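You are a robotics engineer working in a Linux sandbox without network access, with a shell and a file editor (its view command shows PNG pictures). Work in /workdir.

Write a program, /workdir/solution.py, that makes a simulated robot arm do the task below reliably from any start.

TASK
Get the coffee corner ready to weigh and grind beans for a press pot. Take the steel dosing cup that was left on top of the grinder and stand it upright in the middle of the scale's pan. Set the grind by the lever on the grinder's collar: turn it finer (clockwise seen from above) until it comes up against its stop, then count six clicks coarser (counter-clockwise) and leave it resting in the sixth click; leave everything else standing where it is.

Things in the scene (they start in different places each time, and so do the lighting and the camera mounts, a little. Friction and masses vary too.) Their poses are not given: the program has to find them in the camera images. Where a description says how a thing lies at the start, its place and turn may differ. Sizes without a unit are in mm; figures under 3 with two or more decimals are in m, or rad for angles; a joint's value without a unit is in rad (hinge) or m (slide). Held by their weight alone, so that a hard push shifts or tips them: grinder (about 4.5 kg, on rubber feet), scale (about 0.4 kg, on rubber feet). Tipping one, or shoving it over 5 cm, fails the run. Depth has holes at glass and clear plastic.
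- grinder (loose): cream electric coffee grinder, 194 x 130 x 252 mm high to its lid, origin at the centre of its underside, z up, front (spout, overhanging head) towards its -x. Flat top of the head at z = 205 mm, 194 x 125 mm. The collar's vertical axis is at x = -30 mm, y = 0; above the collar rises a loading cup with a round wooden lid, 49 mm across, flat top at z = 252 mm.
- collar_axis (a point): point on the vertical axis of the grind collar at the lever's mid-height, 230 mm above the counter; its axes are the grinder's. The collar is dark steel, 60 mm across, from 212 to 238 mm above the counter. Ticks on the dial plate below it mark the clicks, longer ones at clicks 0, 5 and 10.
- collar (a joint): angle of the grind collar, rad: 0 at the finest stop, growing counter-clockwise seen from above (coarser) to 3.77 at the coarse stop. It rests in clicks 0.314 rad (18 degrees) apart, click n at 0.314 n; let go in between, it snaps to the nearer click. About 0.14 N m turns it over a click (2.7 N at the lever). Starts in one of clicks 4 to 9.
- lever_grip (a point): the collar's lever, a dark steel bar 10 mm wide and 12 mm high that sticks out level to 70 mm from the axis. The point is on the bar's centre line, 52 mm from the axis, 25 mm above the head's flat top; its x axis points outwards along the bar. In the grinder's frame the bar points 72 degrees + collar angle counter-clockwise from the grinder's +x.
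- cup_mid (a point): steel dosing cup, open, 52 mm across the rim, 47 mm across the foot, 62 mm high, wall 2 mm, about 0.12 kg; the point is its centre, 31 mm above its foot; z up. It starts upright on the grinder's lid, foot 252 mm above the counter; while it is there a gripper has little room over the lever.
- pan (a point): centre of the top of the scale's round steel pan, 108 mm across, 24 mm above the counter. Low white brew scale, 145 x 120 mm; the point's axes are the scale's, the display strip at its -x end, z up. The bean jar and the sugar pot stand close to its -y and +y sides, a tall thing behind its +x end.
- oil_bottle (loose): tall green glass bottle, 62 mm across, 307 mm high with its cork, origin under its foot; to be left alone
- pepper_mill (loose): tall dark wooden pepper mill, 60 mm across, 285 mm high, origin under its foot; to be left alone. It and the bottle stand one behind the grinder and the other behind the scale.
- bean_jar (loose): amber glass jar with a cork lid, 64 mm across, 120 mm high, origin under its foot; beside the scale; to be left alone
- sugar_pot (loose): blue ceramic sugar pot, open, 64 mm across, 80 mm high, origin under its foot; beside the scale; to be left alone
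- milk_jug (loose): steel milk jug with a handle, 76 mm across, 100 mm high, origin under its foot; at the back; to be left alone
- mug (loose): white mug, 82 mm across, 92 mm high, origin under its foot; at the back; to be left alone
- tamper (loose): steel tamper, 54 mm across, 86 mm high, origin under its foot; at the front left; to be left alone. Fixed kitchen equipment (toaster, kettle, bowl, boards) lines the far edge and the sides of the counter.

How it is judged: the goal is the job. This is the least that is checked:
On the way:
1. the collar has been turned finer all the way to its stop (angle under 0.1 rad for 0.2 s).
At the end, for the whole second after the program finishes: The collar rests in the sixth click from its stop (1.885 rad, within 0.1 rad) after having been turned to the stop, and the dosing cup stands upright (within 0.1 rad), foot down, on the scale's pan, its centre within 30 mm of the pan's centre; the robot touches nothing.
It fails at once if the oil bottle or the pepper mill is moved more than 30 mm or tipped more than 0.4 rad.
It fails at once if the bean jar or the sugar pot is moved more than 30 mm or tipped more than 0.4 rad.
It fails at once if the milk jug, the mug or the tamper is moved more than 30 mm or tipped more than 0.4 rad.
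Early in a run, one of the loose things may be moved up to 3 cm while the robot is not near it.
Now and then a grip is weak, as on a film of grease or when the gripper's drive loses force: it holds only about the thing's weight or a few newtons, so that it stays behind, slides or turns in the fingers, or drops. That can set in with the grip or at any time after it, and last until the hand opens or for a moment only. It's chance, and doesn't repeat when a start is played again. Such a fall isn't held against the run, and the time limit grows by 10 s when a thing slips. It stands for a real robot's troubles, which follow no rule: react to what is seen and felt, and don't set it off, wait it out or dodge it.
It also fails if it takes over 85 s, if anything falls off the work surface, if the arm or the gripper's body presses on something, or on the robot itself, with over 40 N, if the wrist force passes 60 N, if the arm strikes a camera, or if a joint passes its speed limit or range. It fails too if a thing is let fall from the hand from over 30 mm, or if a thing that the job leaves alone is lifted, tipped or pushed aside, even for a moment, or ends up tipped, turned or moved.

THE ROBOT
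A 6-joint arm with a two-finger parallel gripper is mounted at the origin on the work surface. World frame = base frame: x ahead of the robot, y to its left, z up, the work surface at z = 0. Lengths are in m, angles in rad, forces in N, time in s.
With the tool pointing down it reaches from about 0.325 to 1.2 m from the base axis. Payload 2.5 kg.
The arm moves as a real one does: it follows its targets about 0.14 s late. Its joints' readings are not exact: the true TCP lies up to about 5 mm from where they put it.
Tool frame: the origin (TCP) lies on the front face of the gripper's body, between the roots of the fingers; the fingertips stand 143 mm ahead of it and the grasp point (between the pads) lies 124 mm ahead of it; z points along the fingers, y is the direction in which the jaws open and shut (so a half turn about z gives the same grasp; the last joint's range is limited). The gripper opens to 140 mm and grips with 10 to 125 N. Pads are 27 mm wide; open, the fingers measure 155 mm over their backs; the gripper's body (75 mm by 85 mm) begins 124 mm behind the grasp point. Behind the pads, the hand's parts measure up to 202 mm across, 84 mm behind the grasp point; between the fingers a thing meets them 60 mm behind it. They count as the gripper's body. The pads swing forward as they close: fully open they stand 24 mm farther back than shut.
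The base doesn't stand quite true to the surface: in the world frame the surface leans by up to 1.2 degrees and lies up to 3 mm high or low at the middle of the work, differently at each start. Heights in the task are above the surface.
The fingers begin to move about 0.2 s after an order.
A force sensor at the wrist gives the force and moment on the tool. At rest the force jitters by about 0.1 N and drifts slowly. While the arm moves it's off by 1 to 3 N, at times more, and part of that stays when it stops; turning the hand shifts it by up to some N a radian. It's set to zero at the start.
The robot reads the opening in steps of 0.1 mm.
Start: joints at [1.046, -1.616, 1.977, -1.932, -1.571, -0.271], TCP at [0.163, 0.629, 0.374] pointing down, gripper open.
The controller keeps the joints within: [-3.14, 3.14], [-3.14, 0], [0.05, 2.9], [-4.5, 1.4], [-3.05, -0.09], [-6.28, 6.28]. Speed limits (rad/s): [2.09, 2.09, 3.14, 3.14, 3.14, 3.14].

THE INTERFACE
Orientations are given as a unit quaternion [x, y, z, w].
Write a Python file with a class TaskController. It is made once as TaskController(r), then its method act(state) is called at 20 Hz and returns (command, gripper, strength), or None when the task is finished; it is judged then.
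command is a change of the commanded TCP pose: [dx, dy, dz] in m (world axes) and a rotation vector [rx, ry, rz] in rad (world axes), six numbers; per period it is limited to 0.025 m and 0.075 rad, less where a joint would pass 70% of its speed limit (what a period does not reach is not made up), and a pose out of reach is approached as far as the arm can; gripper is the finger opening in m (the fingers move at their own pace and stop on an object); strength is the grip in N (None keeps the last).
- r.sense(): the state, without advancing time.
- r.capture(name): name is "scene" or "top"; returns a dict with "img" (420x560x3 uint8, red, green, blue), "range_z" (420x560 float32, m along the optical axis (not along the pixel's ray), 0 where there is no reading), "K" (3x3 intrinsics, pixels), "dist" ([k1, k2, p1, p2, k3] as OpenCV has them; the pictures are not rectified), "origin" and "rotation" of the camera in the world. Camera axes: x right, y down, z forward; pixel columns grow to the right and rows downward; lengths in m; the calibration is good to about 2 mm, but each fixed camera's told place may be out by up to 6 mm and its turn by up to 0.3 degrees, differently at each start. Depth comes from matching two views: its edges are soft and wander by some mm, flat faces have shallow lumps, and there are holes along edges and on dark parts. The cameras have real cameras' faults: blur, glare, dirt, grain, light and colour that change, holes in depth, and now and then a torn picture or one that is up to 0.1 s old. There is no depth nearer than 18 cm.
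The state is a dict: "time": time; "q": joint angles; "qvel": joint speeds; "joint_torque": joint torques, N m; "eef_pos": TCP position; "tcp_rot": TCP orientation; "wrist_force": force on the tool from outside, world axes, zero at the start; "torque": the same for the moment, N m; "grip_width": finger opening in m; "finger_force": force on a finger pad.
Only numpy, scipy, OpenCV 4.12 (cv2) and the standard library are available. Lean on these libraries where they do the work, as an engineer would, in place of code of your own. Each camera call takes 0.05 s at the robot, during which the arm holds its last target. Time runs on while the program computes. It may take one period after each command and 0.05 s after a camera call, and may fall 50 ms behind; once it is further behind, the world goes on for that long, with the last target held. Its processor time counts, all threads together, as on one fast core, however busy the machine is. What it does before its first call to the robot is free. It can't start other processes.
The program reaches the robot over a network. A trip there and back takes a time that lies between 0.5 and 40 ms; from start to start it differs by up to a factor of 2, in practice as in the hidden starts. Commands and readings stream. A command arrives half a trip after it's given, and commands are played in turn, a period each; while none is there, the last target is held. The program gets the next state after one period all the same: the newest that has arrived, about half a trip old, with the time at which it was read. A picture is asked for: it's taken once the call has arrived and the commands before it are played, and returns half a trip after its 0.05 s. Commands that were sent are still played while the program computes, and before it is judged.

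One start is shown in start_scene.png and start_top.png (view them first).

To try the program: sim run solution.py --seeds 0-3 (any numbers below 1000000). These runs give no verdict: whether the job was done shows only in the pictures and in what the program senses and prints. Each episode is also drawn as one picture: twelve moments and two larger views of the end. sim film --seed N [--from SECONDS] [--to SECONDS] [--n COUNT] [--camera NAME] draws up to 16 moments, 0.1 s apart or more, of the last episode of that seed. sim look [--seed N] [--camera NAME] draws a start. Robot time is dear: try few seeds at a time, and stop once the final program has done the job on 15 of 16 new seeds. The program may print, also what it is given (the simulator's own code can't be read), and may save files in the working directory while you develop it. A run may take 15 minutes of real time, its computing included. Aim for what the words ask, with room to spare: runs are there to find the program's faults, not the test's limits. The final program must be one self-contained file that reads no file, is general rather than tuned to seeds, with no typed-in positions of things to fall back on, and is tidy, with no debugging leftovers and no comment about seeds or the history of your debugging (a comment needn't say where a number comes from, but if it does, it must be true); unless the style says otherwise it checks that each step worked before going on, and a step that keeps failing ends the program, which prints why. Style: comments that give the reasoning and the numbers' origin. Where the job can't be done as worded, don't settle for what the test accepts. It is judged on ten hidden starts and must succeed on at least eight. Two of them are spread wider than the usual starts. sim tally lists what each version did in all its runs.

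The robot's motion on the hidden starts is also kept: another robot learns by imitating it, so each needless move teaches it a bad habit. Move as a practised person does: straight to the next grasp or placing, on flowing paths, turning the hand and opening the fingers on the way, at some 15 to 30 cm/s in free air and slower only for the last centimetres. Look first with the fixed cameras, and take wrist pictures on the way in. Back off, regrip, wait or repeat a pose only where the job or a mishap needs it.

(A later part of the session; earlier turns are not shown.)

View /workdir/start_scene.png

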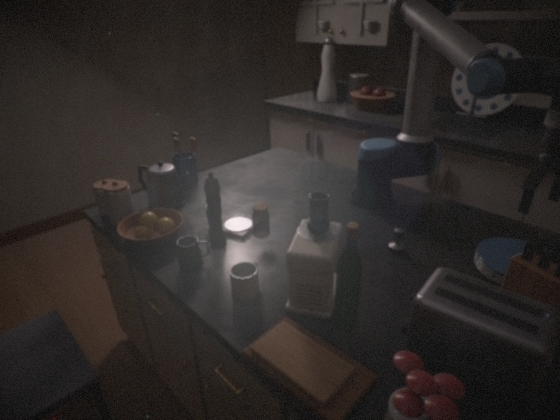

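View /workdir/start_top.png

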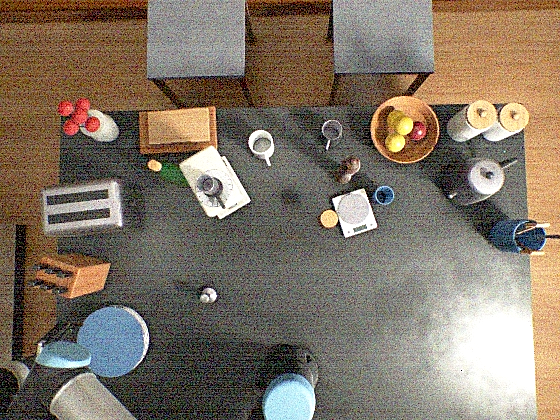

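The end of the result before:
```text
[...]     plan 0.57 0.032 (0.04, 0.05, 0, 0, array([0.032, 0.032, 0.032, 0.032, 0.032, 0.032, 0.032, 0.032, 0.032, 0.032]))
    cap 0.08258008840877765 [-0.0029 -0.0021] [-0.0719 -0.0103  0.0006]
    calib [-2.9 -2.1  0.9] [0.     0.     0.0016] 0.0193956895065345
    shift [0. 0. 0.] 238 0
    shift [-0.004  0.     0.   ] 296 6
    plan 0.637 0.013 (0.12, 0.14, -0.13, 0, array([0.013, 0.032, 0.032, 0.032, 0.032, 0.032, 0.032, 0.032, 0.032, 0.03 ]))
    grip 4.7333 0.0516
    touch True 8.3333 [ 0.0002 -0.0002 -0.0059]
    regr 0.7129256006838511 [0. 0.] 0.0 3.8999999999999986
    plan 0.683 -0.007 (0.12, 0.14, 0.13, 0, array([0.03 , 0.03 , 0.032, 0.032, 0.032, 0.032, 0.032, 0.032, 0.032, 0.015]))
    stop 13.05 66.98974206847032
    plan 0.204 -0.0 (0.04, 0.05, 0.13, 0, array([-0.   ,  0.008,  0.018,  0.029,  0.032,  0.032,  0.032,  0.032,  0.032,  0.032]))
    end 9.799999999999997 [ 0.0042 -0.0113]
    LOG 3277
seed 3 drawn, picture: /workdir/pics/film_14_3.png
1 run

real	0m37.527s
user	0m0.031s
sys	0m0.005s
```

View /workdir/pics/film_14_3.png

```bash
cd /workdir; cat > dev/tr.py <<'E'
import sys,pickle,numpy as np
np.set_printoptions(precision=2,suppress=True,linewidth=200,floatmode='fixed')
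log,shots=pickle.load(open('data/r%s.pkl'%sys.argv[1],'rb'))
for s in log:
    if float(sys.argv[2])<=s['time']<=float(sys.argv[3]):
        d=s['meas'][:2]-s['axis']; a=np.arctan2(d[1],d[0]); t=np.array([-np.sin(a),np.cos(a),0]); r=np.array([np.cos(a),np.sin(a),0]); F=s['wrist_force'];M=s['torque']
        print('%.2f'%s['time'],'z %.1f cz %.1f'%(s['meas'][2]*1e3,s['cmd'][2]*1e3),'clk %.2f'%(((a-s['gyaw']-.6)%6.2832-.6566)/.31416),'Ft %.1f Fr %.1f Fz %.1f | Mr %.2f Mt %.2f Mz %.2f'%(F@t,F@r,F[2],M@r,M@t,M[2]),'w %.1f ff %.1f'%(s['grip_width']*1e3,s['finger_force']))
E
python3 dev/tr.py 3277 3.6 17
```

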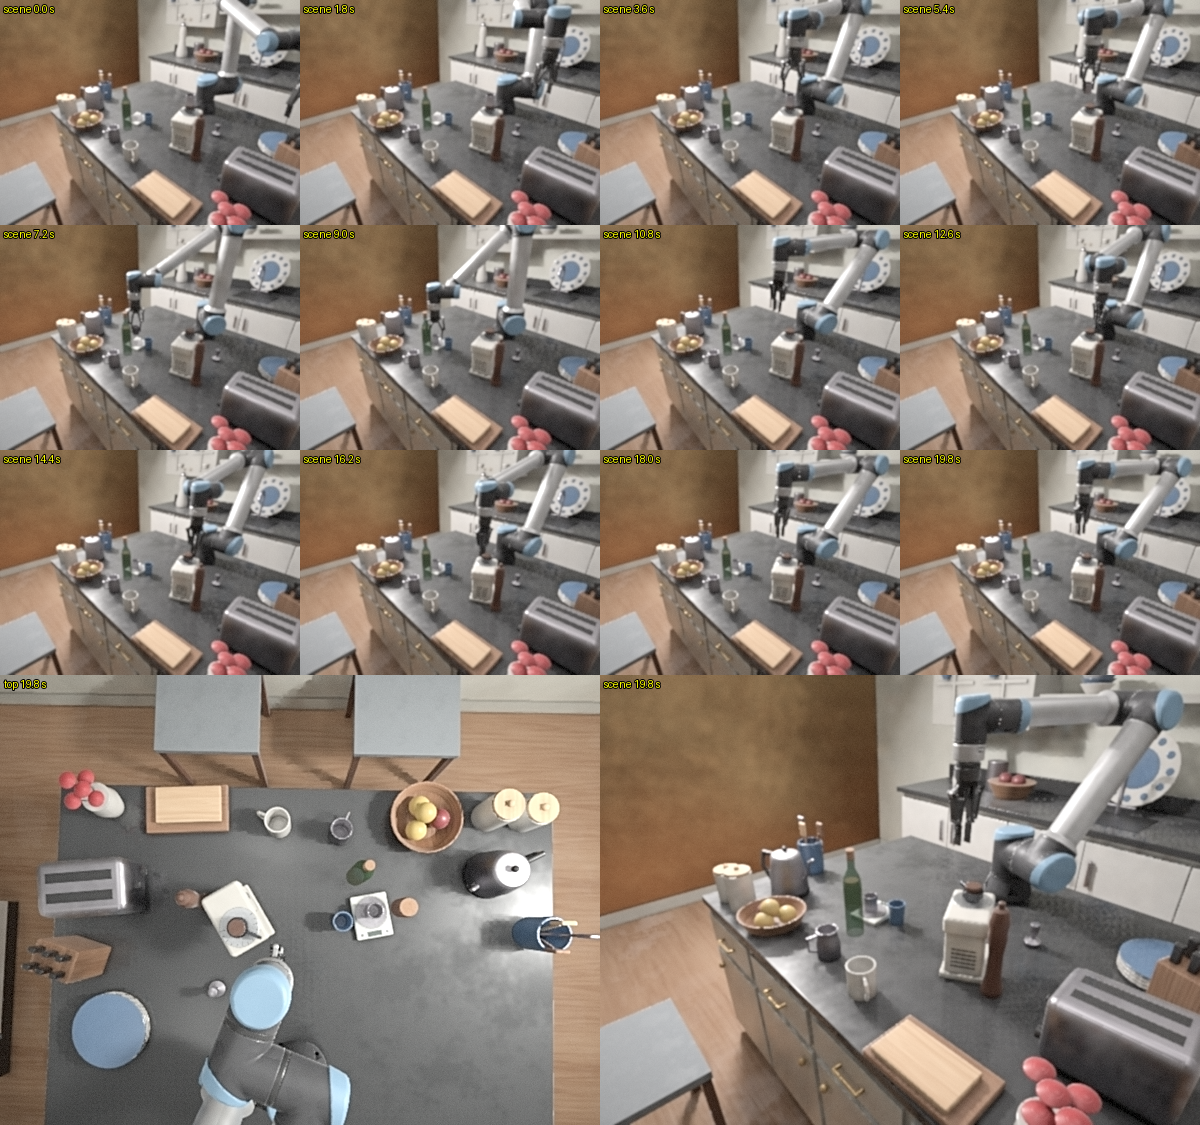

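```text
3.62 z 464.8 cz 446.2 clk 11.40 Ft -0.1 Fr 0.1 Fz 0.4 | Mr -0.06 Mt 0.02 Mz 0.00 w 86.0 ff 0.0
3.67 z 460.7 cz 440.2 clk 14.44 Ft -0.1 Fr 0.1 Fz 0.7 | Mr -0.00 Mt 0.04 Mz -0.00 w 86.0 ff 0.0
3.72 z 455.8 cz 434.2 clk 15.41 Ft -0.3 Fr 0.3 Fz 0.5 | Mr 0.02 Mt 0.04 Mz 0.00 w 86.0 ff 0.0
3.77 z 450.5 cz 428.2 clk 15.73 Ft 0.1 Fr 0.5 Fz 0.9 | Mr 0.01 Mt 0.04 Mz 0.01 w 86.0 ff 0.0
3.82 z 444.8 cz 422.2 clk 15.85 Ft -0.1 Fr 1.3 Fz 0.3 | Mr 0.01 Mt 0.05 Mz 0.00 w 86.0 ff 0.0
3.87 z 438.9 cz 416.6 clk 15.90 Ft 0.5 Fr -0.1 Fz -0.3 | Mr 0.02 Mt 0.05 Mz 0.00 w 86.0 ff 0.0
3.92 z 433.0 cz 412.5 clk 15.93 Ft 0.4 Fr 0.8 Fz 0.6 | Mr 0.02 Mt 0.05 Mz 0.00 w 86.0 ff 0.0
3.97 z 427.1 cz 409.8 clk 15.94 Ft -0.3 Fr -0.1 Fz 0.3 | Mr 0.01 Mt 0.05 Mz -0.00 w 86.0 ff 0.0
4.02 z 421.5 cz 408.4 clk 15.97 Ft -1.0 Fr 0.4 Fz -0.6 | Mr -0.00 Mt 0.05 Mz 0.00 w 86.0 ff 0.0
4.07 z 416.9 cz 407.8 clk 15.97 Ft -0.7 Fr 0.2 Fz -0.7 | Mr 0.02 Mt 0.05 Mz -0.00 w 86.0 ff 0.0
4.12 z 413.2 cz 407.7 clk 16.01 Ft -0.4 Fr 0.2 Fz -0.9 | Mr 0.01 Mt 0.06 Mz -0.00 w 86.0 ff 0.0
4.17 z 410.7 cz 407.7 clk 16.03 Ft -0.0 Fr 0.2 Fz -0.9 | Mr 0.01 Mt 0.06 Mz -0.00 w 86.0 ff 0.0
4.22 z 409.2 cz 407.7 clk 16.03 Ft -0.2 Fr 0.6 Fz -0.7 | Mr 0.01 Mt 0.05 Mz 0.01 w 86.0 ff 0.0
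4.48 z 407.7 cz 407.7 clk 16.00 Ft 0.0 Fr -0.2 Fz -0.2 | Mr 0.01 Mt 0.05 Mz 0.00 w 61.6 ff 0.0
4.53 z 407.8 cz 407.7 clk 15.96 Ft -2.1 Fr 3.5 Fz 6.1 | Mr -0.51 Mt -0.68 Mz -0.00 w 51.6 ff 19.6
4.58 z 407.9 cz 407.7 clk 15.94 Ft -0.1 Fr -0.3 Fz 2.4 | Mr 0.01 Mt 0.05 Mz -0.00 w 51.6 ff 20.1
4.63 z 407.9 cz 407.7 clk 15.95 Ft -0.2 Fr -0.3 Fz 2.3 | Mr 0.03 Mt 0.07 Mz 0.01 w 51.6 ff 20.1
4.68 z 407.9 cz 407.7 clk 15.94 Ft -0.1 Fr -0.1 Fz 2.5 | Mr 0.02 Mt 0.06 Mz -0.00 w 51.6 ff 20.1
4.73 z 407.9 cz 409.1 clk 15.95 Ft -0.1 Fr -0.4 Fz 2.5 | Mr 0.03 Mt 0.06 Mz 0.01 w 51.6 ff 20.1
4.78 z 407.9 cz 411.8 clk 15.95 Ft -0.3 Fr -0.1 Fz 2.2 | Mr 0.01 Mt 0.03 Mz 0.00 w 51.6 ff 20.1
4.83 z 408.1 cz 415.9 clk 15.98 Ft 0.2 Fr -0.2 Fz -2.1 | Mr 0.02 Mt 0.06 Mz 0.00 w 51.6 ff 20.1
4.88 z 408.8 cz 421.4 clk 16.03 Ft 0.3 Fr -0.1 Fz -2.2 | Mr 0.02 Mt 0.06 Mz 0.00 w 51.6 ff 20.1
4.93 z 410.6 cz 428.3 clk 16.05 Ft 0.0 Fr -0.0 Fz -2.8 | Mr 0.01 Mt 0.05 Mz -0.00 w 51.6 ff 20.1
4.98 z 413.7 cz 436.5 clk 16.05 Ft 0.2 Fr -0.2 Fz -2.7 | Mr 0.02 Mt 0.05 Mz 0.01 w 51.6 ff 20.1
5.03 z 418.2 cz 445.9 clk 16.01 Ft -0.1 Fr 0.4 Fz -3.2 | Mr 0.03 Mt 0.05 Mz -0.00 w 51.6 ff 20.1
5.08 z 424.0 cz 454.9 clk 15.79 Ft -0.7 Fr 0.4 Fz -2.2 | Mr 0.06 Mt 0.02 Mz -0.00 w 51.6 ff 20.1
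5.13 z 431.1 cz 462.5 clk 14.82 Ft 0.5 Fr 1.0 Fz -2.4 | Mr 0.10 Mt 0.02 Mz 0.00 w 51.6 ff 20.1
5.18 z 439.2 cz 468.7 clk 12.02 Ft 0.0 Fr -0.2 Fz -1.5 | Mr 0.09 Mt 0.12 Mz -0.00 w 51.6 ff 20.1
5.23 z 447.6 cz 473.6 clk 10.20 Ft -0.0 Fr 0.7 Fz -0.6 | Mr 0.01 Mt 0.18 Mz -0.00 w 51.6 ff 20.1
5.28 z 455.5 cz 477.2 clk 9.61 Ft 0.3 Fr -0.6 Fz -1.9 | Mr -0.03 Mt 0.17 Mz 0.01 w 51.6 ff 20.1
5.33 z 462.5 cz 479.6 clk 9.39 Ft 0.4 Fr -1.5 Fz -0.4 | Mr -0.06 Mt 0.17 Mz 0.00 w 51.6 ff 20.1
5.38 z 468.4 cz 480.6 clk 9.31 Ft 0.9 Fr -1.5 Fz -0.0 | Mr -0.08 Mt 0.18 Mz 0.01 w 51.6 ff 20.1
5.43 z 473.0 cz 480.2 clk 9.28 Ft 0.0 Fr -1.5 Fz 0.4 | Mr -0.08 Mt 0.18 Mz 0.01 w 51.6 ff 20.1
5.48 z 476.4 cz 478.9 clk 9.29 Ft -0.6 Fr -1.1 Fz -0.4 | Mr -0.11 Mt 0.14 Mz 0.01 w 51.6 ff 20.1
5.53 z 478.5 cz 476.8 clk 9.32 Ft -0.4 Fr -0.9 Fz -0.8 | Mr -0.11 Mt 0.08 Mz 0.01 w 51.6 ff 20.1
5.58 z 479.3 cz 474.0 clk 9.35 Ft 0.0 Fr -0.1 Fz -0.8 | Mr -0.10 Mt 0.03 Mz -0.00 w 51.6 ff 20.1
5.63 z 478.9 cz 470.7 clk 9.39 Ft -0.2 Fr -0.1 Fz -0.2 | Mr -0.11 Mt 0.00 Mz -0.00 w 51.6 ff 20.1
5.68 z 477.6 cz 466.9 clk 9.43 Ft -0.9 Fr -0.1 Fz -0.1 | Mr -0.12 Mt -0.01 Mz 0.01 w 51.6 ff 20.1
5.73 z 475.5 cz 462.8 clk 9.47 Ft -1.0 Fr 0.0 Fz 0.3 | Mr -0.10 Mt -0.02 Mz 0.01 w 51.6 ff 20.1
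5.78 z 472.7 cz 458.2 clk 9.51 Ft -0.1 Fr 1.0 Fz -1.2 | Mr -0.09 Mt -0.02 Mz -0.00 w 51.6 ff 20.1
5.83 z 469.4 cz 453.3 clk 9.55 Ft -0.3 Fr 0.2 Fz -1.4 | Mr -0.10 Mt -0.03 Mz -0.00 w 51.6 ff 20.1
5.88 z 465.6 cz 448.1 clk 9.59 Ft -1.9 Fr -1.5 Fz -0.8 | Mr -0.10 Mt -0.03 Mz -0.00 w 51.6 ff 20.1
5.93 z 461.3 cz 442.7 clk 9.63 Ft -0.3 Fr -1.2 Fz -0.5 | Mr -0.10 Mt -0.02 Mz -0.01 w 51.6 ff 20.1
5.98 z 456.8 cz 436.9 clk 9.68 Ft -1.0 Fr -0.2 Fz -1.0 | Mr -0.10 Mt -0.03 Mz -0.00 w 51.6 ff 20.1
6.03 z 452.0 cz 430.9 clk 9.72 Ft -0.8 Fr 0.7 Fz -0.8 | Mr -0.09 Mt -0.03 Mz -0.00 w 51.6 ff 20.1
6.08 z 446.7 cz 424.7 clk 9.76 Ft -0.3 Fr 0.8 Fz -2.2 | Mr -0.09 Mt -0.02 Mz -0.01 w 51.6 ff 20.1
6.13 z 441.2 cz 418.2 clk 9.80 Ft 0.2 Fr 1.4 Fz -1.2 | Mr -0.10 Mt -0.02 Mz 0.00 w 51.6 ff 20.1
6.18 z 435.5 cz 411.5 clk 9.84 Ft 0.5 Fr 1.4 Fz -1.0 | Mr -0.09 Mt -0.02 Mz -0.00 w 51.6 ff 20.1
6.23 z 429.4 cz 404.5 clk 9.88 Ft -1.7 Fr 0.3 Fz -1.2 | Mr -0.10 Mt -0.01 Mz 0.01 w 51.6 ff 20.1
6.28 z 423.2 cz 397.3 clk 9.91 Ft -0.6 Fr -0.8 Fz -1.0 | Mr -0.10 Mt -0.02 Mz 0.00 w 51.6 ff 20.1
6.33 z 416.6 cz 389.7 clk 9.95 Ft -0.9 Fr -0.3 Fz -2.5 | Mr -0.09 Mt -0.02 Mz -0.01 w 51.6 ff 20.1
6.38 z 409.9 cz 382.0 clk 9.99 Ft 0.0 Fr -0.4 Fz -1.7 | Mr -0.09 Mt -0.02 Mz -0.00 w 51.6 ff 20.1
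6.43 z 402.9 cz 373.9 clk 10.03 Ft 0.3 Fr 0.3 Fz -2.1 | Mr -0.09 Mt -0.02 Mz 0.00 w 51.6 ff 20.1
6.48 z 395.6 cz 365.5 clk 10.06 Ft -0.2 Fr 0.5 Fz -0.5 | Mr -0.09 Mt -0.02 Mz -0.00 w 51.6 ff 20.1
6.53 z 388.0 cz 356.8 clk 10.10 Ft -1.3 Fr 0.1 Fz -1.4 | Mr -0.09 Mt -0.02 Mz -0.01 w 51.6 ff 20.1
6.58 z 380.2 cz 347.8 clk 10.14 Ft -0.5 Fr -0.3 Fz -0.4 | Mr -0.08 Mt -0.02 Mz -0.00 w 51.6 ff 20.1
6.63 z 372.1 cz 338.3 clk 10.17 Ft 1.0 Fr -1.1 Fz -0.7 | Mr -0.08 Mt -0.02 Mz 0.00 w 51.6 ff 20.1
6.68 z 363.6 cz 328.5 clk 10.21 Ft -0.4 Fr -1.2 Fz -1.3 | Mr -0.08 Mt -0.03 Mz 0.00 w 51.6 ff 20.1
6.73 z 354.8 cz 318.2 clk 10.24 Ft 0.6 Fr -0.3 Fz -0.8 | Mr -0.08 Mt -0.02 Mz 0.00 w 51.6 ff 20.1
6.78 z 345.7 cz 307.3 clk 10.28 Ft 1.3 Fr -0.0 Fz -1.8 | Mr -0.08 Mt -0.03 Mz 0.00 w 51.6 ff 20.1
6.83 z 336.2 cz 296.0 clk 10.31 Ft -0.5 Fr -0.1 Fz -1.8 | Mr -0.07 Mt -0.04 Mz 0.00 w 51.6 ff 20.1
6.88 z 326.2 cz 284.1 clk 10.34 Ft -0.3 Fr 0.5 Fz -2.3 | Mr -0.07 Mt -0.04 Mz 0.00 w 51.6 ff 20.1
6.93 z 315.7 cz 271.6 clk 10.37 Ft 0.6 Fr 0.7 Fz -1.3 | Mr -0.06 Mt -0.06 Mz -0.00 w 51.6 ff 20.1
6.98 z 304.8 cz 259.1 clk 10.40 Ft 0.6 Fr -0.1 Fz -1.4 | Mr -0.04 Mt -0.07 Mz -0.01 w 51.6 ff 20.1
7.03 z 293.3 cz 247.5 clk 10.42 Ft 0.5 Fr 1.6 Fz -1.4 | Mr -0.03 Mt -0.09 Mz -0.00 w 51.6 ff 20.1
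7.08 z 281.3 cz 237.0 clk 10.45 Ft 1.3 Fr 0.9 Fz -1.2 | Mr -0.00 Mt -0.11 Mz -0.01 w 51.6 ff 20.1
7.13 z 269.1 cz 227.8 clk 10.47 Ft 1.9 Fr 0.8 Fz -3.7 | Mr 0.01 Mt -0.14 Mz -0.00 w 51.6 ff 20.1
7.18 z 257.3 cz 219.9 clk 10.48 Ft 0.2 Fr 1.0 Fz -2.2 | Mr 0.02 Mt -0.12 Mz 0.01 w 51.6 ff 20.1
7.23 z 246.2 cz 213.4 clk 10.49 Ft 1.1 Fr 1.5 Fz -2.4 | Mr 0.01 Mt -0.11 Mz -0.01 w 51.6 ff 20.1
7.28 z 236.2 cz 208.3 clk 10.50 Ft 0.8 Fr 1.2 Fz -2.3 | Mr -0.01 Mt -0.07 Mz -0.00 w 51.6 ff 20.1
7.33 z 227.4 cz 204.6 clk 10.50 Ft -0.8 Fr 0.8 Fz -1.6 | Mr -0.04 Mt -0.04 Mz 0.00 w 51.6 ff 20.1
7.38 z 219.8 cz 201.6 clk 10.50 Ft 0.0 Fr 0.2 Fz -2.6 | Mr -0.04 Mt -0.01 Mz 0.00 w 51.6 ff 20.1
7.43 z 213.7 cz 198.6 clk 10.50 Ft 0.4 Fr 0.1 Fz -2.7 | Mr -0.04 Mt -0.00 Mz -0.00 w 51.6 ff 20.1
7.48 z 208.7 cz 195.6 clk 10.50 Ft 0.4 Fr -0.1 Fz -1.9 | Mr -0.07 Mt 0.02 Mz -0.00 w 51.6 ff 20.1
7.53 z 204.7 cz 192.6 clk 10.50 Ft 1.0 Fr 0.6 Fz -1.9 | Mr -0.06 Mt 0.02 Mz -0.00 w 51.6 ff 20.1
7.58 z 201.3 cz 189.6 clk 10.50 Ft 0.1 Fr 0.3 Fz -1.7 | Mr -0.05 Mt 0.01 Mz -0.00 w 51.6 ff 20.1
7.63 z 198.1 cz 186.6 clk 10.50 Ft 0.3 Fr -0.3 Fz -1.6 | Mr -0.06 Mt 0.02 Mz 0.00 w 51.6 ff 20.1
7.68 z 195.0 cz 185.6 clk 10.50 Ft -0.7 Fr 0.2 Fz -1.3 | Mr -0.05 Mt 0.02 Mz -0.00 w 51.6 ff 20.1
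7.73 z 192.0 cz 184.7 clk 10.50 Ft 0.1 Fr 0.6 Fz -1.3 | Mr -0.04 Mt 0.00 Mz 0.00 w 51.6 ff 20.1
7.78 z 189.3 cz 183.9 clk 10.50 Ft -0.5 Fr 0.6 Fz -1.8 | Mr -0.06 Mt 0.02 Mz -0.00 w 51.6 ff 20.1
7.83 z 187.2 cz 183.2 clk 10.50 Ft 0.0 Fr 0.6 Fz -1.8 | Mr -0.06 Mt 0.02 Mz -0.00 w 51.6 ff 20.1
7.88 z 185.8 cz 182.4 clk 10.50 Ft -0.1 Fr 0.4 Fz -1.1 | Mr -0.06 Mt 0.01 Mz 0.00 w 51.6 ff 20.1
7.93 z 184.7 cz 181.7 clk 10.50 Ft -0.2 Fr 0.0 Fz -1.1 | Mr -0.05 Mt 0.02 Mz -0.00 w 51.6 ff 20.1
7.98 z 183.8 cz 180.9 clk 10.50 Ft -0.4 Fr 0.1 Fz -1.3 | Mr -0.06 Mt 0.02 Mz 0.00 w 51.6 ff 20.1
8.03 z 183.0 cz 180.2 clk 10.50 Ft -0.2 Fr 0.3 Fz -1.3 | Mr -0.05 Mt 0.02 Mz -0.00 w 51.6 ff 20.1
8.08 z 182.2 cz 179.4 clk 10.50 Ft 0.1 Fr 0.2 Fz -1.4 | Mr -0.06 Mt 0.01 Mz 0.00 w 51.6 ff 20.1
8.13 z 181.5 cz 178.7 clk 10.50 Ft -0.4 Fr 0.5 Fz -1.3 | Mr -0.06 Mt 0.02 Mz -0.00 w 51.6 ff 20.1
8.18 z 180.7 cz 177.9 clk 10.50 Ft -0.2 Fr 0.6 Fz -1.4 | Mr -0.06 Mt 0.02 Mz 0.00 w 51.6 ff 20.1
8.23 z 180.0 cz 177.2 clk 10.50 Ft -0.2 Fr -0.1 Fz -1.4 | Mr -0.06 Mt 0.01 Mz 0.00 w 51.6 ff 20.1
8.28 z 179.2 cz 176.4 clk 10.50 Ft -0.0 Fr -0.2 Fz -1.0 | Mr -0.07 Mt 0.02 Mz 0.00 w 51.6 ff 20.1
8.33 z 178.8 cz 178.8 clk 10.50 Ft -3.3 Fr -3.1 Fz 19.1 | Mr -1.33 Mt 1.23 Mz 0.01 w 51.6 ff 21.5
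8.38 z 178.7 cz 178.8 clk 10.51 Ft -5.2 Fr -4.6 Fz 29.6 | Mr -1.90 Mt 1.82 Mz 0.01 w 51.6 ff 22.3
8.43 z 178.8 cz 178.8 clk 10.51 Ft -3.2 Fr -3.0 Fz 20.4 | Mr -1.37 Mt 1.32 Mz 0.01 w 51.6 ff 21.7
8.55 z 179.1 cz 178.8 clk 10.51 Ft 0.5 Fr 1.1 Fz 3.2 | Mr 0.13 Mt -0.24 Mz 0.00 w 51.6 ff 20.4
8.60 z 179.1 cz 178.8 clk 10.51 Ft 0.4 Fr 0.3 Fz -0.6 | Mr 0.03 Mt -0.02 Mz 0.00 w 52.5 ff 3.4
8.65 z 178.9 cz 178.8 clk 10.50 Ft -0.1 Fr -0.1 Fz -0.1 | Mr -0.07 Mt 0.02 Mz 0.00 w 63.6 ff 0.0
8.70 z 178.8 cz 178.8 clk 10.50 Ft -0.2 Fr -0.0 Fz -0.2 | Mr -0.06 Mt 0.02 Mz 0.01 w 76.0 ff 0.0
8.75 z 178.8 cz 178.8 clk 10.50 Ft 0.0 Fr 0.1 Fz -0.3 | Mr -0.06 Mt 0.02 Mz 0.01 w 85.4 ff 0.0
8.80 z 178.8 cz 178.8 clk 10.50 Ft -0.1 Fr -0.1 Fz -0.3 | Mr -0.05 Mt 0.01 Mz 0.00 w 86.0 ff 0.0
8.85 z 178.8 cz 180.2 clk 10.50 Ft -0.1 Fr 0.2 Fz -0.3 | Mr -0.06 Mt 0.01 Mz 0.00 w 86.0 ff 0.0
8.90 z 178.8 cz 182.9 clk 10.50 Ft -0.1 Fr 0.0 Fz -0.5 | Mr -0.05 Mt 0.00 Mz 0.00 w 86.0 ff 0.0
8.95 z 179.0 cz 187.1 clk 10.50 Ft -0.1 Fr 0.0 Fz -0.7 | Mr -0.06 Mt 0.01 Mz -0.00 w 86.0 ff 0.0
9.00 z 179.9 cz 192.6 clk 10.50 Ft 0.4 Fr 0.5 Fz -1.1 | Mr -0.05 Mt 0.02 Mz 0.00 w 86.0 ff 0.0
9.05 z 181.9 cz 199.4 clk 10.50 Ft 0.2 Fr -0.5 Fz -1.5 | Mr -0.05 Mt 0.02 Mz -0.00 w 86.0 ff 0.0
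9.10 z 185.0 cz 207.7 clk 10.50 Ft 0.8 Fr -0.0 Fz -1.3 | Mr -0.06 Mt 0.01 Mz 0.00 w 86.0 ff 0.0
9.15 z 189.4 cz 217.3 clk 10.50 Ft 0.6 Fr 0.4 Fz -1.2 | Mr -0.06 Mt 0.01 Mz -0.00 w 86.0 ff 0.0
9.20 z 195.2 cz 228.3 clk 10.50 Ft 0.1 Fr 0.1 Fz -1.0 | Mr -0.05 Mt 0.01 Mz -0.00 w 86.0 ff 0.0
9.25 z 202.4 cz 240.7 clk 10.50 Ft -0.3 Fr -0.2 Fz -0.7 | Mr -0.06 Mt 0.01 Mz -0.01 w 86.0 ff 0.0
9.30 z 210.9 cz 254.1 clk 10.50 Ft -0.5 Fr 0.9 Fz -0.2 | Mr -0.05 Mt 0.01 Mz 0.01 w 86.0 ff 0.0
9.35 z 220.7 cz 266.7 clk 10.50 Ft -0.3 Fr 0.3 Fz -0.9 | Mr -0.02 Mt -0.03 Mz 0.00 w 86.0 ff 0.0
9.40 z 231.9 cz 279.2 clk 10.50 Ft -0.2 Fr 0.8 Fz -0.3 | Mr 0.00 Mt -0.07 Mz 0.00 w 86.0 ff 0.0
9.45 z 244.1 cz 290.9 clk 10.50 Ft -0.4 Fr 1.6 Fz 0.3 | Mr 0.03 Mt -0.12 Mz 0.00 w 86.0 ff 0.0
9.50 z 256.6 cz 301.8 clk 10.48 Ft 1.1 Fr 2.7 Fz 1.1 | Mr 0.03 Mt -0.13 Mz 0.00 w 86.0 ff 0.0
9.55 z 269.0 cz 312.1 clk 10.46 Ft 0.2 Fr 1.9 Fz 0.8 | Mr 0.01 Mt -0.12 Mz -0.00 w 86.0 ff 0.0
9.60 z 281.1 cz 321.9 clk 10.44 Ft 0.1 Fr 1.3 Fz 1.1 | Mr -0.00 Mt -0.10 Mz 0.00 w 86.0 ff 0.0
9.65 z 292.6 cz 331.1 clk 10.41 Ft -0.5 Fr 1.0 Fz 0.3 | Mr -0.02 Mt -0.08 Mz -0.00 w 78.1 ff 0.0
9.70 z 303.4 cz 339.9 clk 10.37 Ft -0.0 Fr 1.3 Fz -0.1 | Mr -0.03 Mt -0.07 Mz 0.01 w 65.7 ff 0.0
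9.75 z 313.7 cz 348.3 clk 10.33 Ft 1.2 Fr 0.3 Fz 0.7 | Mr -0.05 Mt -0.06 Mz 0.00 w 53.2 ff 0.0
9.80 z 323.4 cz 356.4 clk 10.29 Ft -0.7 Fr -0.2 Fz 0.7 | Mr -0.05 Mt -0.05 Mz 0.00 w 40.7 ff 0.0
9.85 z 332.7 cz 364.2 clk 10.25 Ft 0.4 Fr 1.8 Fz 0.8 | Mr -0.06 Mt -0.03 Mz 0.00 w 34.3 ff 0.0
9.90 z 341.5 cz 371.6 clk 10.21 Ft 0.1 Fr 1.2 Fz 1.0 | Mr -0.07 Mt -0.04 Mz -0.00 w 34.0 ff 0.0
9.95 z 349.9 cz 378.8 clk 10.16 Ft 0.1 Fr 0.8 Fz 0.2 | Mr -0.07 Mt -0.03 Mz 0.00 w 34.0 ff 0.0
10.00 z 357.9 cz 385.7 clk 10.11 Ft -0.3 Fr 0.7 Fz -1.5 | Mr -0.07 Mt -0.04 Mz 0.01 w 34.0 ff 0.0
10.05 z 365.6 cz 392.3 clk 10.06 Ft 0.4 Fr -0.7 Fz -1.0 | Mr -0.08 Mt -0.03 Mz 0.00 w 34.0 ff 0.0
10.10 z 373.0 cz 398.8 clk 10.01 Ft 0.2 Fr -0.3 Fz -0.2 | Mr -0.08 Mt -0.02 Mz 0.00 w 34.0 ff 0.0
10.15 z 380.1 cz 404.9 clk 9.95 Ft -0.5 Fr 0.1 Fz -0.8 | Mr -0.07 Mt -0.03 Mz -0.01 w 34.0 ff 0.0
10.20 z 387.0 cz 410.9 clk 9.90 Ft -0.7 Fr -0.1 Fz 0.5 | Mr -0.08 Mt -0.03 Mz -0.00 w 34.0 ff 0.0
10.25 z 393.6 cz 416.6 clk 9.84 Ft 0.6 Fr 1.2 Fz -0.1 | Mr -0.09 Mt -0.03 Mz -0.00 w 34.0 ff 0.0
10.30 z 399.9 cz 422.1 clk 9.78 Ft -0.8 Fr 1.7 Fz 1.0 | Mr -0.08 Mt -0.02 Mz -0.00 w 34.0 ff 0.0
10.35 z 406.1 cz 427.4 clk 9.71 Ft -0.8 Fr 0.3 Fz -0.5 | Mr -0.08 Mt -0.03 Mz -0.01 w 34.0 ff 0.0
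10.40 z 412.0 cz 432.4 clk 9.64 Ft -0.4 Fr -0.5 Fz -0.9 | Mr -0.08 Mt -0.03 Mz -0.01 w 34.0 ff 0.0
10.45 z 417.6 cz 437.1 clk 9.57 Ft -1.5 Fr 0.9 Fz -1.0 | Mr -0.07 Mt -0.03 Mz -0.00 w 34.0 ff 0.0
10.50 z 423.1 cz 441.6 clk 9.50 Ft -2.0 Fr 0.7 Fz 1.0 | Mr -0.08 Mt -0.03 Mz -0.01 w 34.0 ff 0.0
10.55 z 428.2 cz 445.8 clk 9.41 Ft -0.7 Fr -0.1 Fz 0.7 | Mr -0.08 Mt -0.03 Mz 0.00 w 34.0 ff 0.0
10.60 z 433.2 cz 449.6 clk 9.33 Ft -0.1 Fr 1.3 Fz -0.2 | Mr -0.09 Mt -0.04 Mz -0.00 w 34.0 ff 0.0
10.65 z 437.8 cz 453.1 clk 9.23 Ft -1.9 Fr 1.0 Fz -2.0 | Mr -0.08 Mt -0.04 Mz 0.01 w 34.0 ff 0.0
10.70 z 442.2 cz 456.1 clk 9.13 Ft 0.4 Fr 0.3 Fz -0.5 | Mr -0.09 Mt -0.04 Mz -0.01 w 34.0 ff 0.0
10.75 z 446.3 cz 458.8 clk 9.02 Ft 0.0 Fr -1.0 Fz -1.4 | Mr -0.08 Mt -0.05 Mz -0.01 w 34.0 ff 0.0
10.80 z 450.0 cz 460.8 clk 8.89 Ft -1.1 Fr 0.2 Fz -0.3 | Mr -0.08 Mt -0.05 Mz -0.00 w 34.0 ff 0.0
10.85 z 453.3 cz 462.2 clk 8.75 Ft 0.5 Fr -1.0 Fz -1.1 | Mr -0.08 Mt -0.05 Mz -0.01 w 34.0 ff 0.0
10.90 z 456.2 cz 462.9 clk 8.60 Ft -0.6 Fr 1.4 Fz -0.4 | Mr -0.09 Mt -0.05 Mz 0.00 w 34.0 ff 0.0
10.95 z 458.7 cz 462.6 clk 8.41 Ft 0.1 Fr -0.1 Fz -0.2 | Mr -0.08 Mt -0.06 Mz -0.01 w 34.0 ff 0.0
11.00 z 460.6 cz 461.1 clk 8.20 Ft 1.3 Fr 0.0 Fz -0.4 | Mr -0.07 Mt -0.06 Mz -0.01 w 34.0 ff 0.0
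11.05 z 461.7 cz 458.0 clk 7.95 Ft -0.5 Fr 0.4 Fz 0.7 | Mr -0.08 Mt -0.07 Mz -0.01 w 34.0 ff 0.0
11.10 z 462.0 cz 453.5 clk 7.65 Ft -0.1 Fr -0.0 Fz 0.2 | Mr -0.08 Mt -0.07 Mz -0.01 w 34.0 ff 0.0
11.15 z 461.3 cz 447.7 clk 7.28 Ft 0.2 Fr 0.2 Fz -0.2 | Mr -0.09 Mt -0.04 Mz -0.01 w 34.0 ff 0.0
11.20 z 459.3 cz 440.6 clk 6.84 Ft -1.5 Fr -1.2 Fz 0.9 | Mr -0.13 Mt -0.02 Mz -0.00 w 34.0 ff 0.0
11.25 z 455.9 cz 432.2 clk 6.35 Ft -1.9 Fr 0.1 Fz 0.7 | Mr -0.15 Mt -0.02 Mz -0.00 w 34.0 ff 0.0
11.30 z 451.2 cz 422.6 clk 5.84 Ft -0.6 Fr 0.4 Fz -0.6 | Mr -0.17 Mt -0.03 Mz -0.00 w 34.0 ff 0.0
11.35 z 445.1 cz 413.2 clk 5.35 Ft -1.3 Fr -0.0 Fz 1.2 | Mr -0.17 Mt -0.04 Mz 0.00 w 34.0 ff 0.0
11.40 z 437.7 cz 404.9 clk 4.93 Ft -1.4 Fr -0.1 Fz -0.9 | Mr -0.17 Mt -0.06 Mz 0.00 w 34.0 ff 0.0
11.45 z 429.4 cz 397.9 clk 4.58 Ft -0.8 Fr 1.2 Fz 0.3 | Mr -0.17 Mt -0.05 Mz 0.00 w 34.0 ff 0.0
11.50 z 420.6 cz 392.3 clk 4.34 Ft -0.9 Fr 0.2 Fz -0.5 | Mr -0.13 Mt -0.06 Mz 0.00 w 34.0 ff 0.0
11.55 z 412.1 cz 388.0 clk 4.18 Ft -0.6 Fr 0.3 Fz -0.3 | Mr -0.10 Mt -0.07 Mz -0.00 w 34.0 ff 0.0
11.60 z 404.5 cz 385.2 clk 4.09 Ft -0.2 Fr -0.1 Fz -1.1 | Mr -0.06 Mt -0.06 Mz -0.00 w 34.0 ff 0.0
11.65 z 398.0 cz 382.7 clk 4.05 Ft 0.5 Fr -0.9 Fz -1.4 | Mr -0.03 Mt -0.05 Mz 0.00 w 34.0 ff 0.0
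11.70 z 392.7 cz 380.2 clk 4.02 Ft 0.1 Fr 0.1 Fz -0.7 | Mr 0.00 Mt -0.06 Mz 0.00 w 34.0 ff 0.0
11.75 z 388.7 cz 377.7 clk 4.01 Ft 0.1 Fr -0.3 Fz -1.3 | Mr 0.01 Mt -0.05 Mz 0.00 w 34.0 ff 0.0
11.80 z 385.3 cz 375.2 clk 4.01 Ft 0.2 Fr 0.6 Fz -1.0 | Mr 0.02 Mt -0.05 Mz -0.01 w 34.0 ff 0.0
11.85 z 382.5 cz 372.7 clk 4.00 Ft -0.0 Fr -0.2 Fz -0.9 | Mr 0.02 Mt -0.06 Mz 0.01 w 34.0 ff 0.0
11.90 z 379.8 cz 370.2 clk 4.00 Ft 0.1 Fr -0.4 Fz 0.0 | Mr 0.02 Mt -0.06 Mz 0.00 w 34.0 ff 0.0
11.95 z 377.2 cz 367.7 clk 4.00 Ft -0.4 Fr -0.5 Fz -0.6 | Mr 0.02 Mt -0.05 Mz 0.00 w 34.0 ff 0.0
12.00 z 374.7 cz 365.2 clk 4.00 Ft -0.2 Fr -0.1 Fz -0.5 | Mr 0.02 Mt -0.06 Mz 0.00 w 34.0 ff 0.0
12.05 z 372.2 cz 363.0 clk 4.00 Ft 0.6 Fr -0.0 Fz -0.5 | Mr 0.02 Mt -0.06 Mz -0.01 w 34.0 ff 0.0
12.10 z 369.7 cz 362.3 clk 4.00 Ft 0.6 Fr 0.1 Fz 0.2 | Mr 0.02 Mt -0.05 Mz -0.01 w 34.0 ff 0.0
12.15 z 367.2 cz 361.6 clk 4.00 Ft 0.4 Fr -0.0 Fz -0.1 | Mr 0.02 Mt -0.05 Mz 0.00 w 34.0 ff 0.0
12.20 z 365.1 cz 361.0 clk 4.00 Ft 0.6 Fr 0.3 Fz -0.4 | Mr 0.02 Mt -0.06 Mz -0.00 w 34.0 ff 0.0
12.25 z 363.6 cz 361.0 clk 4.00 Ft 0.3 Fr 0.0 Fz -0.0 | Mr 0.03 Mt -0.05 Mz -0.00 w 34.0 ff 0.0
12.30 z 362.5 cz 361.0 clk 4.00 Ft 0.3 Fr 0.3 Fz -0.1 | Mr 0.02 Mt -0.06 Mz 0.00 w 34.0 ff 0.0
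12.35 z 361.8 cz 361.0 clk 4.00 Ft 0.2 Fr -0.1 Fz -0.4 | Mr 0.02 Mt -0.06 Mz -0.00 w 34.0 ff 0.0
12.40 z 361.4 cz 361.0 clk 4.00 Ft 0.3 Fr -0.1 Fz -0.1 | Mr 0.02 Mt -0.05 Mz 0.00 w 34.0 ff 0.0
12.45 z 361.2 cz 361.0 clk 4.00 Ft 0.5 Fr -0.1 Fz -0.2 | Mr 0.02 Mt -0.05 Mz -0.00 w 34.0 ff 0.0
12.50 z 361.1 cz 361.0 clk 4.00 Ft 0.4 Fr -0.0 Fz -0.1 | Mr 0.02 Mt -0.06 Mz 0.00 w 34.0 ff 0.0
12.55 z 361.0 cz 361.0 clk 4.00 Ft 0.5 Fr 0.1 Fz -0.2 | Mr 0.02 Mt -0.06 Mz -0.00 w 26.1 ff 0.0
12.60 z 361.0 cz 361.0 clk 4.00 Ft 0.3 Fr 0.0 Fz -0.0 | Mr 0.03 Mt -0.05 Mz -0.00 w 14.6 ff 0.0
12.65 z 361.0 cz 361.0 clk 4.00 Ft 0.3 Fr 0.0 Fz -0.3 | Mr 0.02 Mt -0.05 Mz 0.00 w 13.0 ff 0.0
12.70 z 361.0 cz 361.0 clk 4.00 Ft 0.4 Fr 0.2 Fz -0.3 | Mr 0.03 Mt -0.06 Mz -0.00 w 13.0 ff 0.0
12.75 z 361.0 cz 361.0 clk 4.00 Ft 0.6 Fr -0.1 Fz -0.2 | Mr 0.04 Mt -0.05 Mz -0.00 w 13.0 ff 0.0
12.80 z 361.0 cz 361.0 clk 4.00 Ft 0.5 Fr -0.0 Fz -0.2 | Mr 0.04 Mt -0.05 Mz -0.01 w 13.0 ff 0.0
12.85 z 361.0 cz 361.0 clk 3.98 Ft 0.7 Fr 0.0 Fz -0.5 | Mr 0.05 Mt -0.06 Mz -0.01 w 13.0 ff 0.0
12.90 z 361.0 cz 361.0 clk 3.94 Ft 0.0 Fr -0.3 Fz -0.5 | Mr 0.06 Mt -0.06 Mz 0.00 w 13.0 ff 0.0
12.95 z 361.0 cz 361.0 clk 3.89 Ft -0.1 Fr -0.6 Fz -0.2 | Mr 0.06 Mt -0.05 Mz 0.00 w 13.0 ff 0.0
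13.00 z 361.0 cz 361.0 clk 3.81 Ft 4.7 Fr 1.0 Fz 1.4 | Mr 1.57 Mt -0.39 Mz 0.03 w 13.0 ff 2.1
13.05 z 361.0 cz 361.0 clk 3.72 Ft 9.2 Fr 2.0 Fz 4.1 | Mr 3.11 Mt -0.89 Mz 0.03 w 13.0 ff 4.2
13.10 z 361.0 cz 361.0 clk 3.61 Ft 12.9 Fr 4.1 Fz 7.2 | Mr 4.57 Mt -1.54 Mz 0.04 w 13.1 ff 6.5
13.15 z 361.0 cz 361.0 clk 3.58 Ft 10.9 Fr 3.1 Fz 6.2 | Mr 3.95 Mt -1.30 Mz 0.03 w 13.1 ff 5.6
13.20 z 361.0 cz 361.0 clk 3.63 Ft 7.0 Fr 1.0 Fz 3.1 | Mr 2.38 Mt -0.37 Mz 0.04 w 13.1 ff 3.3
13.25 z 361.0 cz 361.0 clk 3.67 Ft 5.5 Fr 0.1 Fz 1.6 | Mr 1.69 Mt -0.09 Mz 0.03 w 13.0 ff 2.3
13.30 z 361.0 cz 361.0 clk 3.70 Ft 5.1 Fr -0.2 Fz 1.4 | Mr 1.59 Mt 0.05 Mz 0.02 w 13.0 ff 2.2
13.35 z 361.0 cz 361.0 clk 3.72 Ft 5.1 Fr -0.5 Fz 1.9 | Mr 1.65 Mt 0.08 Mz 0.02 w 13.0 ff 2.3
13.40 z 361.0 cz 361.0 clk 3.73 Ft 4.8 Fr -0.5 Fz 1.6 | Mr 1.61 Mt 0.09 Mz 0.03 w 13.0 ff 2.3
13.45 z 361.0 cz 361.0 clk 3.75 Ft 3.9 Fr -0.7 Fz 1.0 | Mr 1.34 Mt 0.16 Mz 0.02 w 13.0 ff 1.9
13.50 z 361.0 cz 361.0 clk 3.78 Ft 1.7 Fr -1.0 Fz 0.2 | Mr 0.87 Mt 0.22 Mz 0.01 w 13.0 ff 1.2
13.55 z 361.0 cz 361.0 clk 3.84 Ft 1.2 Fr -0.4 Fz -1.0 | Mr 0.23 Mt 0.21 Mz -0.00 w 13.0 ff 0.4
13.60 z 361.0 cz 361.0 clk 3.91 Ft 0.5 Fr -0.0 Fz -1.6 | Mr -0.01 Mt -0.06 Mz -0.00 w 13.0 ff 0.0
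13.65 z 361.0 cz 361.0 clk 4.00 Ft -2.4 Fr -1.4 Fz -1.1 | Mr -0.81 Mt 0.23 Mz 0.04 w 13.0 ff 1.2
13.70 z 361.1 cz 361.0 clk 4.09 Ft -6.6 Fr -2.5 Fz -3.5 | Mr -2.40 Mt 0.92 Mz 0.10 w 13.0 ff 3.5
13.75 z 361.1 cz 361.0 clk 4.19 Ft -10.0 Fr -4.9 Fz -4.8 | Mr -3.85 Mt 1.68 Mz 0.14 w 13.0 ff 5.6
13.80 z 361.1 cz 361.0 clk 4.30 Ft -9.8 Fr -2.4 Fz -4.6 | Mr -3.64 Mt 0.92 Mz 0.13 w 13.0 ff 5.3
13.85 z 361.0 cz 361.0 clk 4.41 Ft -8.8 Fr -2.4 Fz -4.2 | Mr -3.47 Mt 0.84 Mz -0.04 w 13.0 ff 5.1
13.90 z 361.0 cz 361.0 clk 4.52 Ft -9.4 Fr -2.3 Fz -4.1 | Mr -3.46 Mt 0.78 Mz -0.06 w 13.0 ff 5.0
13.95 z 361.0 cz 361.0 clk 4.63 Ft -9.7 Fr -1.9 Fz -3.3 | Mr -3.43 Mt 0.77 Mz -0.06 w 13.0 ff 5.0
14.00 z 361.0 cz 361.0 clk 4.74 Ft -10.2 Fr -1.4 Fz -2.9 | Mr -3.44 Mt 0.73 Mz -0.06 w 13.0 ff 5.0
14.05 z 361.0 cz 361.0 clk 4.85 Ft -10.3 Fr -0.5 Fz -2.3 | Mr -3.44 Mt 0.70 Mz -0.06 w 13.0 ff 5.0
14.10 z 361.0 cz 361.0 clk 4.96 Ft -10.1 Fr -0.9 Fz -2.7 | Mr -3.46 Mt 0.65 Mz -0.06 w 13.0 ff 5.0
14.15 z 360.9 cz 361.0 clk 5.07 Ft -9.6 Fr -0.7 Fz -2.0 | Mr -3.48 Mt 0.59 Mz -0.06 w 13.0 ff 5.0
14.20 z 360.9 cz 361.0 clk 5.19 Ft -9.1 Fr -0.1 Fz -2.4 | Mr -3.19 Mt 0.12 Mz -0.18 w 13.1 ff 8.3
14.25 z 360.9 cz 361.0 clk 5.30 Ft -8.9 Fr 0.7 Fz -1.4 | Mr -3.11 Mt -0.08 Mz -0.33 w 13.1 ff 12.7
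14.30 z 360.9 cz 361.0 clk 5.41 Ft -8.5 Fr 0.3 Fz -0.5 | Mr -2.82 Mt -0.28 Mz -0.48 w 13.1 ff 17.1
14.35 z 360.9 cz 361.0 clk 5.52 Ft -7.0 Fr 1.0 Fz -0.5 | Mr -2.51 Mt -0.47 Mz -0.65 w 13.2 ff 21.6
14.40 z 360.8 cz 361.0 clk 5.64 Ft -6.1 Fr 1.9 Fz 0.1 | Mr -2.17 Mt -0.57 Mz -0.82 w 13.2 ff 25.9
14.45 z 360.8 cz 361.0 clk 5.75 Ft -5.7 Fr 1.8 Fz -1.6 | Mr -1.58 Mt -0.53 Mz -0.96 w 13.2 ff 29.5
14.50 z 360.9 cz 361.0 clk 5.88 Ft 5.9 Fr 17.1 Fz 8.9 | Mr 2.15 Mt -5.93 Mz -0.60 w 13.2 ff 16.4
14.55 z 360.8 cz 361.0 clk 6.00 Ft 4.6 Fr 21.2 Fz 10.9 | Mr 1.60 Mt -7.28 Mz -0.57 w 13.2 ff 15.4
14.60 z 360.7 cz 361.0 clk 6.11 Ft 2.3 Fr 23.4 Fz 12.0 | Mr 0.62 Mt -8.00 Mz -0.53 w 13.2 ff 15.4
14.65 z 360.7 cz 361.0 clk 6.21 Ft -1.0 Fr 25.3 Fz 13.6 | Mr -0.69 Mt -8.76 Mz -0.53 w 13.2 ff 17.3
14.70 z 360.6 cz 361.0 clk 6.32 Ft -4.4 Fr 19.8 Fz 11.5 | Mr -1.45 Mt -6.72 Mz -0.59 w 13.2 ff 19.4
14.75 z 360.7 cz 361.0 clk 6.42 Ft -6.9 Fr 16.1 Fz 9.7 | Mr -2.08 Mt -5.71 Mz -0.65 w 13.2 ff 21.9
14.80 z 360.7 cz 361.0 clk 6.53 Ft -6.2 Fr 13.9 Fz 7.9 | Mr -2.36 Mt -4.71 Mz -0.74 w 13.2 ff 24.7
14.85 z 360.7 cz 361.0 clk 6.64 Ft -5.9 Fr 12.4 Fz 6.6 | Mr -2.25 Mt -3.83 Mz -0.87 w 13.2 ff 28.0
14.90 z 360.7 cz 361.0 clk 6.75 Ft -5.5 Fr 10.4 Fz 4.5 | Mr -1.98 Mt -3.29 Mz -1.00 w 13.2 ff 31.5
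14.95 z 360.7 cz 361.0 clk 6.86 Ft -5.6 Fr 7.5 Fz 3.4 | Mr -1.86 Mt -2.55 Mz -1.10 w 13.3 ff 34.7
15.00 z 360.7 cz 361.0 clk 6.98 Ft 9.0 Fr 18.2 Fz 6.6 | Mr 3.03 Mt -6.23 Mz -0.87 w 13.2 ff 24.3
15.05 z 360.9 cz 361.0 clk 7.12 Ft 5.9 Fr 18.6 Fz 4.1 | Mr 1.91 Mt -6.13 Mz -0.63 w 13.2 ff 17.8
15.10 z 360.8 cz 361.0 clk 7.23 Ft 3.1 Fr 21.8 Fz 9.1 | Mr 1.03 Mt -7.60 Mz -0.61 w 13.2 ff 16.8
15.15 z 360.8 cz 361.0 clk 7.33 Ft -1.4 Fr 23.8 Fz 13.9 | Mr -0.47 Mt -8.55 Mz -0.64 w 13.2 ff 18.2
15.20 z 360.9 cz 361.0 clk 7.44 Ft -4.6 Fr 25.2 Fz 13.7 | Mr -1.63 Mt -8.74 Mz -0.70 w 13.2 ff 20.3
15.25 z 360.8 cz 361.0 clk 7.54 Ft -2.4 Fr 13.7 Fz 4.8 | Mr -0.73 Mt -4.66 Mz -0.78 w 13.2 ff 23.5
15.30 z 360.7 cz 361.0 clk 7.65 Ft -5.9 Fr 17.4 Fz 8.4 | Mr -2.18 Mt -5.76 Mz -0.88 w 13.2 ff 26.6
15.35 z 360.7 cz 361.0 clk 7.76 Ft -7.3 Fr 13.2 Fz 7.1 | Mr -2.48 Mt -4.73 Mz -0.95 w 13.2 ff 29.2
15.40 z 360.8 cz 361.0 clk 7.87 Ft -7.2 Fr 10.2 Fz 5.5 | Mr -2.43 Mt -3.86 Mz -1.05 w 13.3 ff 32.3
15.45 z 360.8 cz 361.0 clk 7.98 Ft -7.1 Fr 9.7 Fz 5.6 | Mr -2.24 Mt -3.25 Mz -1.16 w 13.3 ff 35.4
15.50 z 360.8 cz 361.0 clk 8.11 Ft 8.8 Fr 12.8 Fz 4.7 | Mr 2.62 Mt -4.68 Mz -0.68 w 13.2 ff 19.2
15.55 z 361.1 cz 361.0 clk 8.23 Ft 4.1 Fr 16.1 Fz 2.3 | Mr 1.18 Mt -5.86 Mz -0.52 w 13.2 ff 13.6
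15.60 z 361.0 cz 361.0 clk 8.34 Ft 2.4 Fr 12.0 Fz 0.1 | Mr 0.79 Mt -4.38 Mz -0.53 w 13.2 ff 15.2
15.65 z 360.9 cz 361.0 clk 8.45 Ft -2.0 Fr 18.2 Fz 6.5 | Mr -1.00 Mt -6.73 Mz -0.62 w 13.2 ff 17.1
15.70 z 360.9 cz 361.0 clk 8.55 Ft -6.6 Fr 22.0 Fz 10.5 | Mr -2.73 Mt -7.75 Mz -0.68 w 13.2 ff 19.2
15.75 z 360.8 cz 361.0 clk 8.65 Ft -6.8 Fr 15.9 Fz 7.2 | Mr -2.40 Mt -5.52 Mz -0.75 w 13.2 ff 22.0
15.80 z 360.9 cz 361.0 clk 8.76 Ft -7.5 Fr 14.9 Fz 6.6 | Mr -2.75 Mt -5.27 Mz -0.86 w 13.2 ff 25.3
15.85 z 360.9 cz 361.0 clk 8.87 Ft -8.6 Fr 13.5 Fz 6.1 | Mr -2.88 Mt -4.64 Mz -0.97 w 13.2 ff 28.8
15.90 z 360.9 cz 361.0 clk 8.98 Ft -9.0 Fr 11.6 Fz 6.5 | Mr -3.00 Mt -4.04 Mz -1.07 w 13.2 ff 32.1
15.95 z 360.9 cz 361.0 clk 9.10 Ft 0.1 Fr 8.4 Fz -4.3 | Mr 0.13 Mt -2.92 Mz -1.04 w 13.3 ff 31.0
16.00 z 361.2 cz 361.0 clk 9.23 Ft 5.0 Fr 8.4 Fz 1.7 | Mr 1.40 Mt -2.92 Mz -0.41 w 13.2 ff 12.0
16.05 z 361.3 cz 361.0 clk 9.35 Ft 1.6 Fr 15.4 Fz 0.4 | Mr 0.75 Mt -5.26 Mz -0.48 w 13.2 ff 12.5
16.10 z 361.2 cz 361.0 clk 9.45 Ft -2.6 Fr 18.8 Fz 3.2 | Mr -0.71 Mt -6.66 Mz -0.55 w 13.2 ff 14.0
16.15 z 361.2 cz 361.0 clk 9.55 Ft -2.7 Fr 18.9 Fz 2.4 | Mr -0.95 Mt -6.65 Mz -0.63 w 13.2 ff 16.7
16.20 z 361.1 cz 361.0 clk 9.64 Ft -4.8 Fr 17.4 Fz 4.3 | Mr -1.75 Mt -6.20 Mz -0.71 w 13.2 ff 19.3
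16.25 z 361.1 cz 361.0 clk 9.71 Ft -6.9 Fr 18.3 Fz 6.6 | Mr -2.54 Mt -6.38 Mz -0.75 w 13.2 ff 20.5
16.30 z 361.1 cz 361.0 clk 9.77 Ft -7.4 Fr 17.2 Fz 6.5 | Mr -2.67 Mt -5.96 Mz -0.77 w 13.2 ff 21.4
16.35 z 361.0 cz 361.0 clk 9.81 Ft -7.5 Fr 16.8 Fz 5.4 | Mr -2.69 Mt -5.85 Mz -0.78 w 13.2 ff 21.7
16.40 z 361.1 cz 361.0 clk 9.83 Ft -8.3 Fr 17.4 Fz 6.0 | Mr -2.76 Mt -5.99 Mz -0.77 w 13.2 ff 21.5
16.45 z 361.1 cz 361.0 clk 9.84 Ft -7.8 Fr 17.1 Fz 6.0 | Mr -2.70 Mt -6.01 Mz -0.76 w 13.2 ff 21.1
16.50 z 360.9 cz 361.0 clk 9.85 Ft -0.6 Fr -0.1 Fz -0.6 | Mr -0.10 Mt 0.04 Mz 0.00 w 21.1 ff 0.0
16.55 z 361.0 cz 361.0 clk 9.86 Ft 0.0 Fr -0.0 Fz -0.3 | Mr -0.05 Mt 0.01 Mz 0.00 w 32.5 ff 0.0
16.60 z 361.0 cz 361.0 clk 9.86 Ft -0.4 Fr -0.2 Fz -0.5 | Mr -0.05 Mt -0.00 Mz 0.00 w 34.0 ff 0.0
16.65 z 361.0 cz 362.4 clk 9.86 Ft -0.2 Fr -0.0 Fz -0.3 | Mr -0.05 Mt -0.00 Mz 0.01 w 34.0 ff 0.0
16.70 z 361.0 cz 365.1 clk 9.86 Ft -0.2 Fr 0.0 Fz -0.3 | Mr -0.06 Mt -0.01 Mz -0.00 w 34.0 ff 0.0
16.75 z 361.2 cz 369.2 clk 9.86 Ft -0.1 Fr 0.2 Fz -0.9 | Mr -0.07 Mt -0.01 Mz 0.01 w 34.0 ff 0.0
16.80 z 362.1 cz 374.8 clk 9.86 Ft 0.1 Fr -0.2 Fz -1.5 | Mr -0.06 Mt -0.01 Mz 0.00 w 34.0 ff 0.0
16.85 z 364.0 cz 381.6 clk 9.85 Ft 0.2 Fr -0.2 Fz -1.6 | Mr -0.04 Mt -0.00 Mz 0.00 w 34.0 ff 0.0
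16.90 z 367.2 cz 389.7 clk 9.85 Ft -0.3 Fr -0.6 Fz -1.5 | Mr -0.05 Mt 0.00 Mz 0.00 w 34.0 ff 0.0
16.95 z 371.6 cz 396.0 clk 9.86 Ft -0.4 Fr -0.6 Fz -0.7 | Mr -0.05 Mt -0.01 Mz -0.00 w 34.0 ff 0.0
17.00 z 377.4 cz 401.3 clk 9.86 Ft -0.0 Fr 0.1 Fz -0.9 | Mr -0.07 Mt 0.01 Mz -0.00 w 34.0 ff 0.0
```

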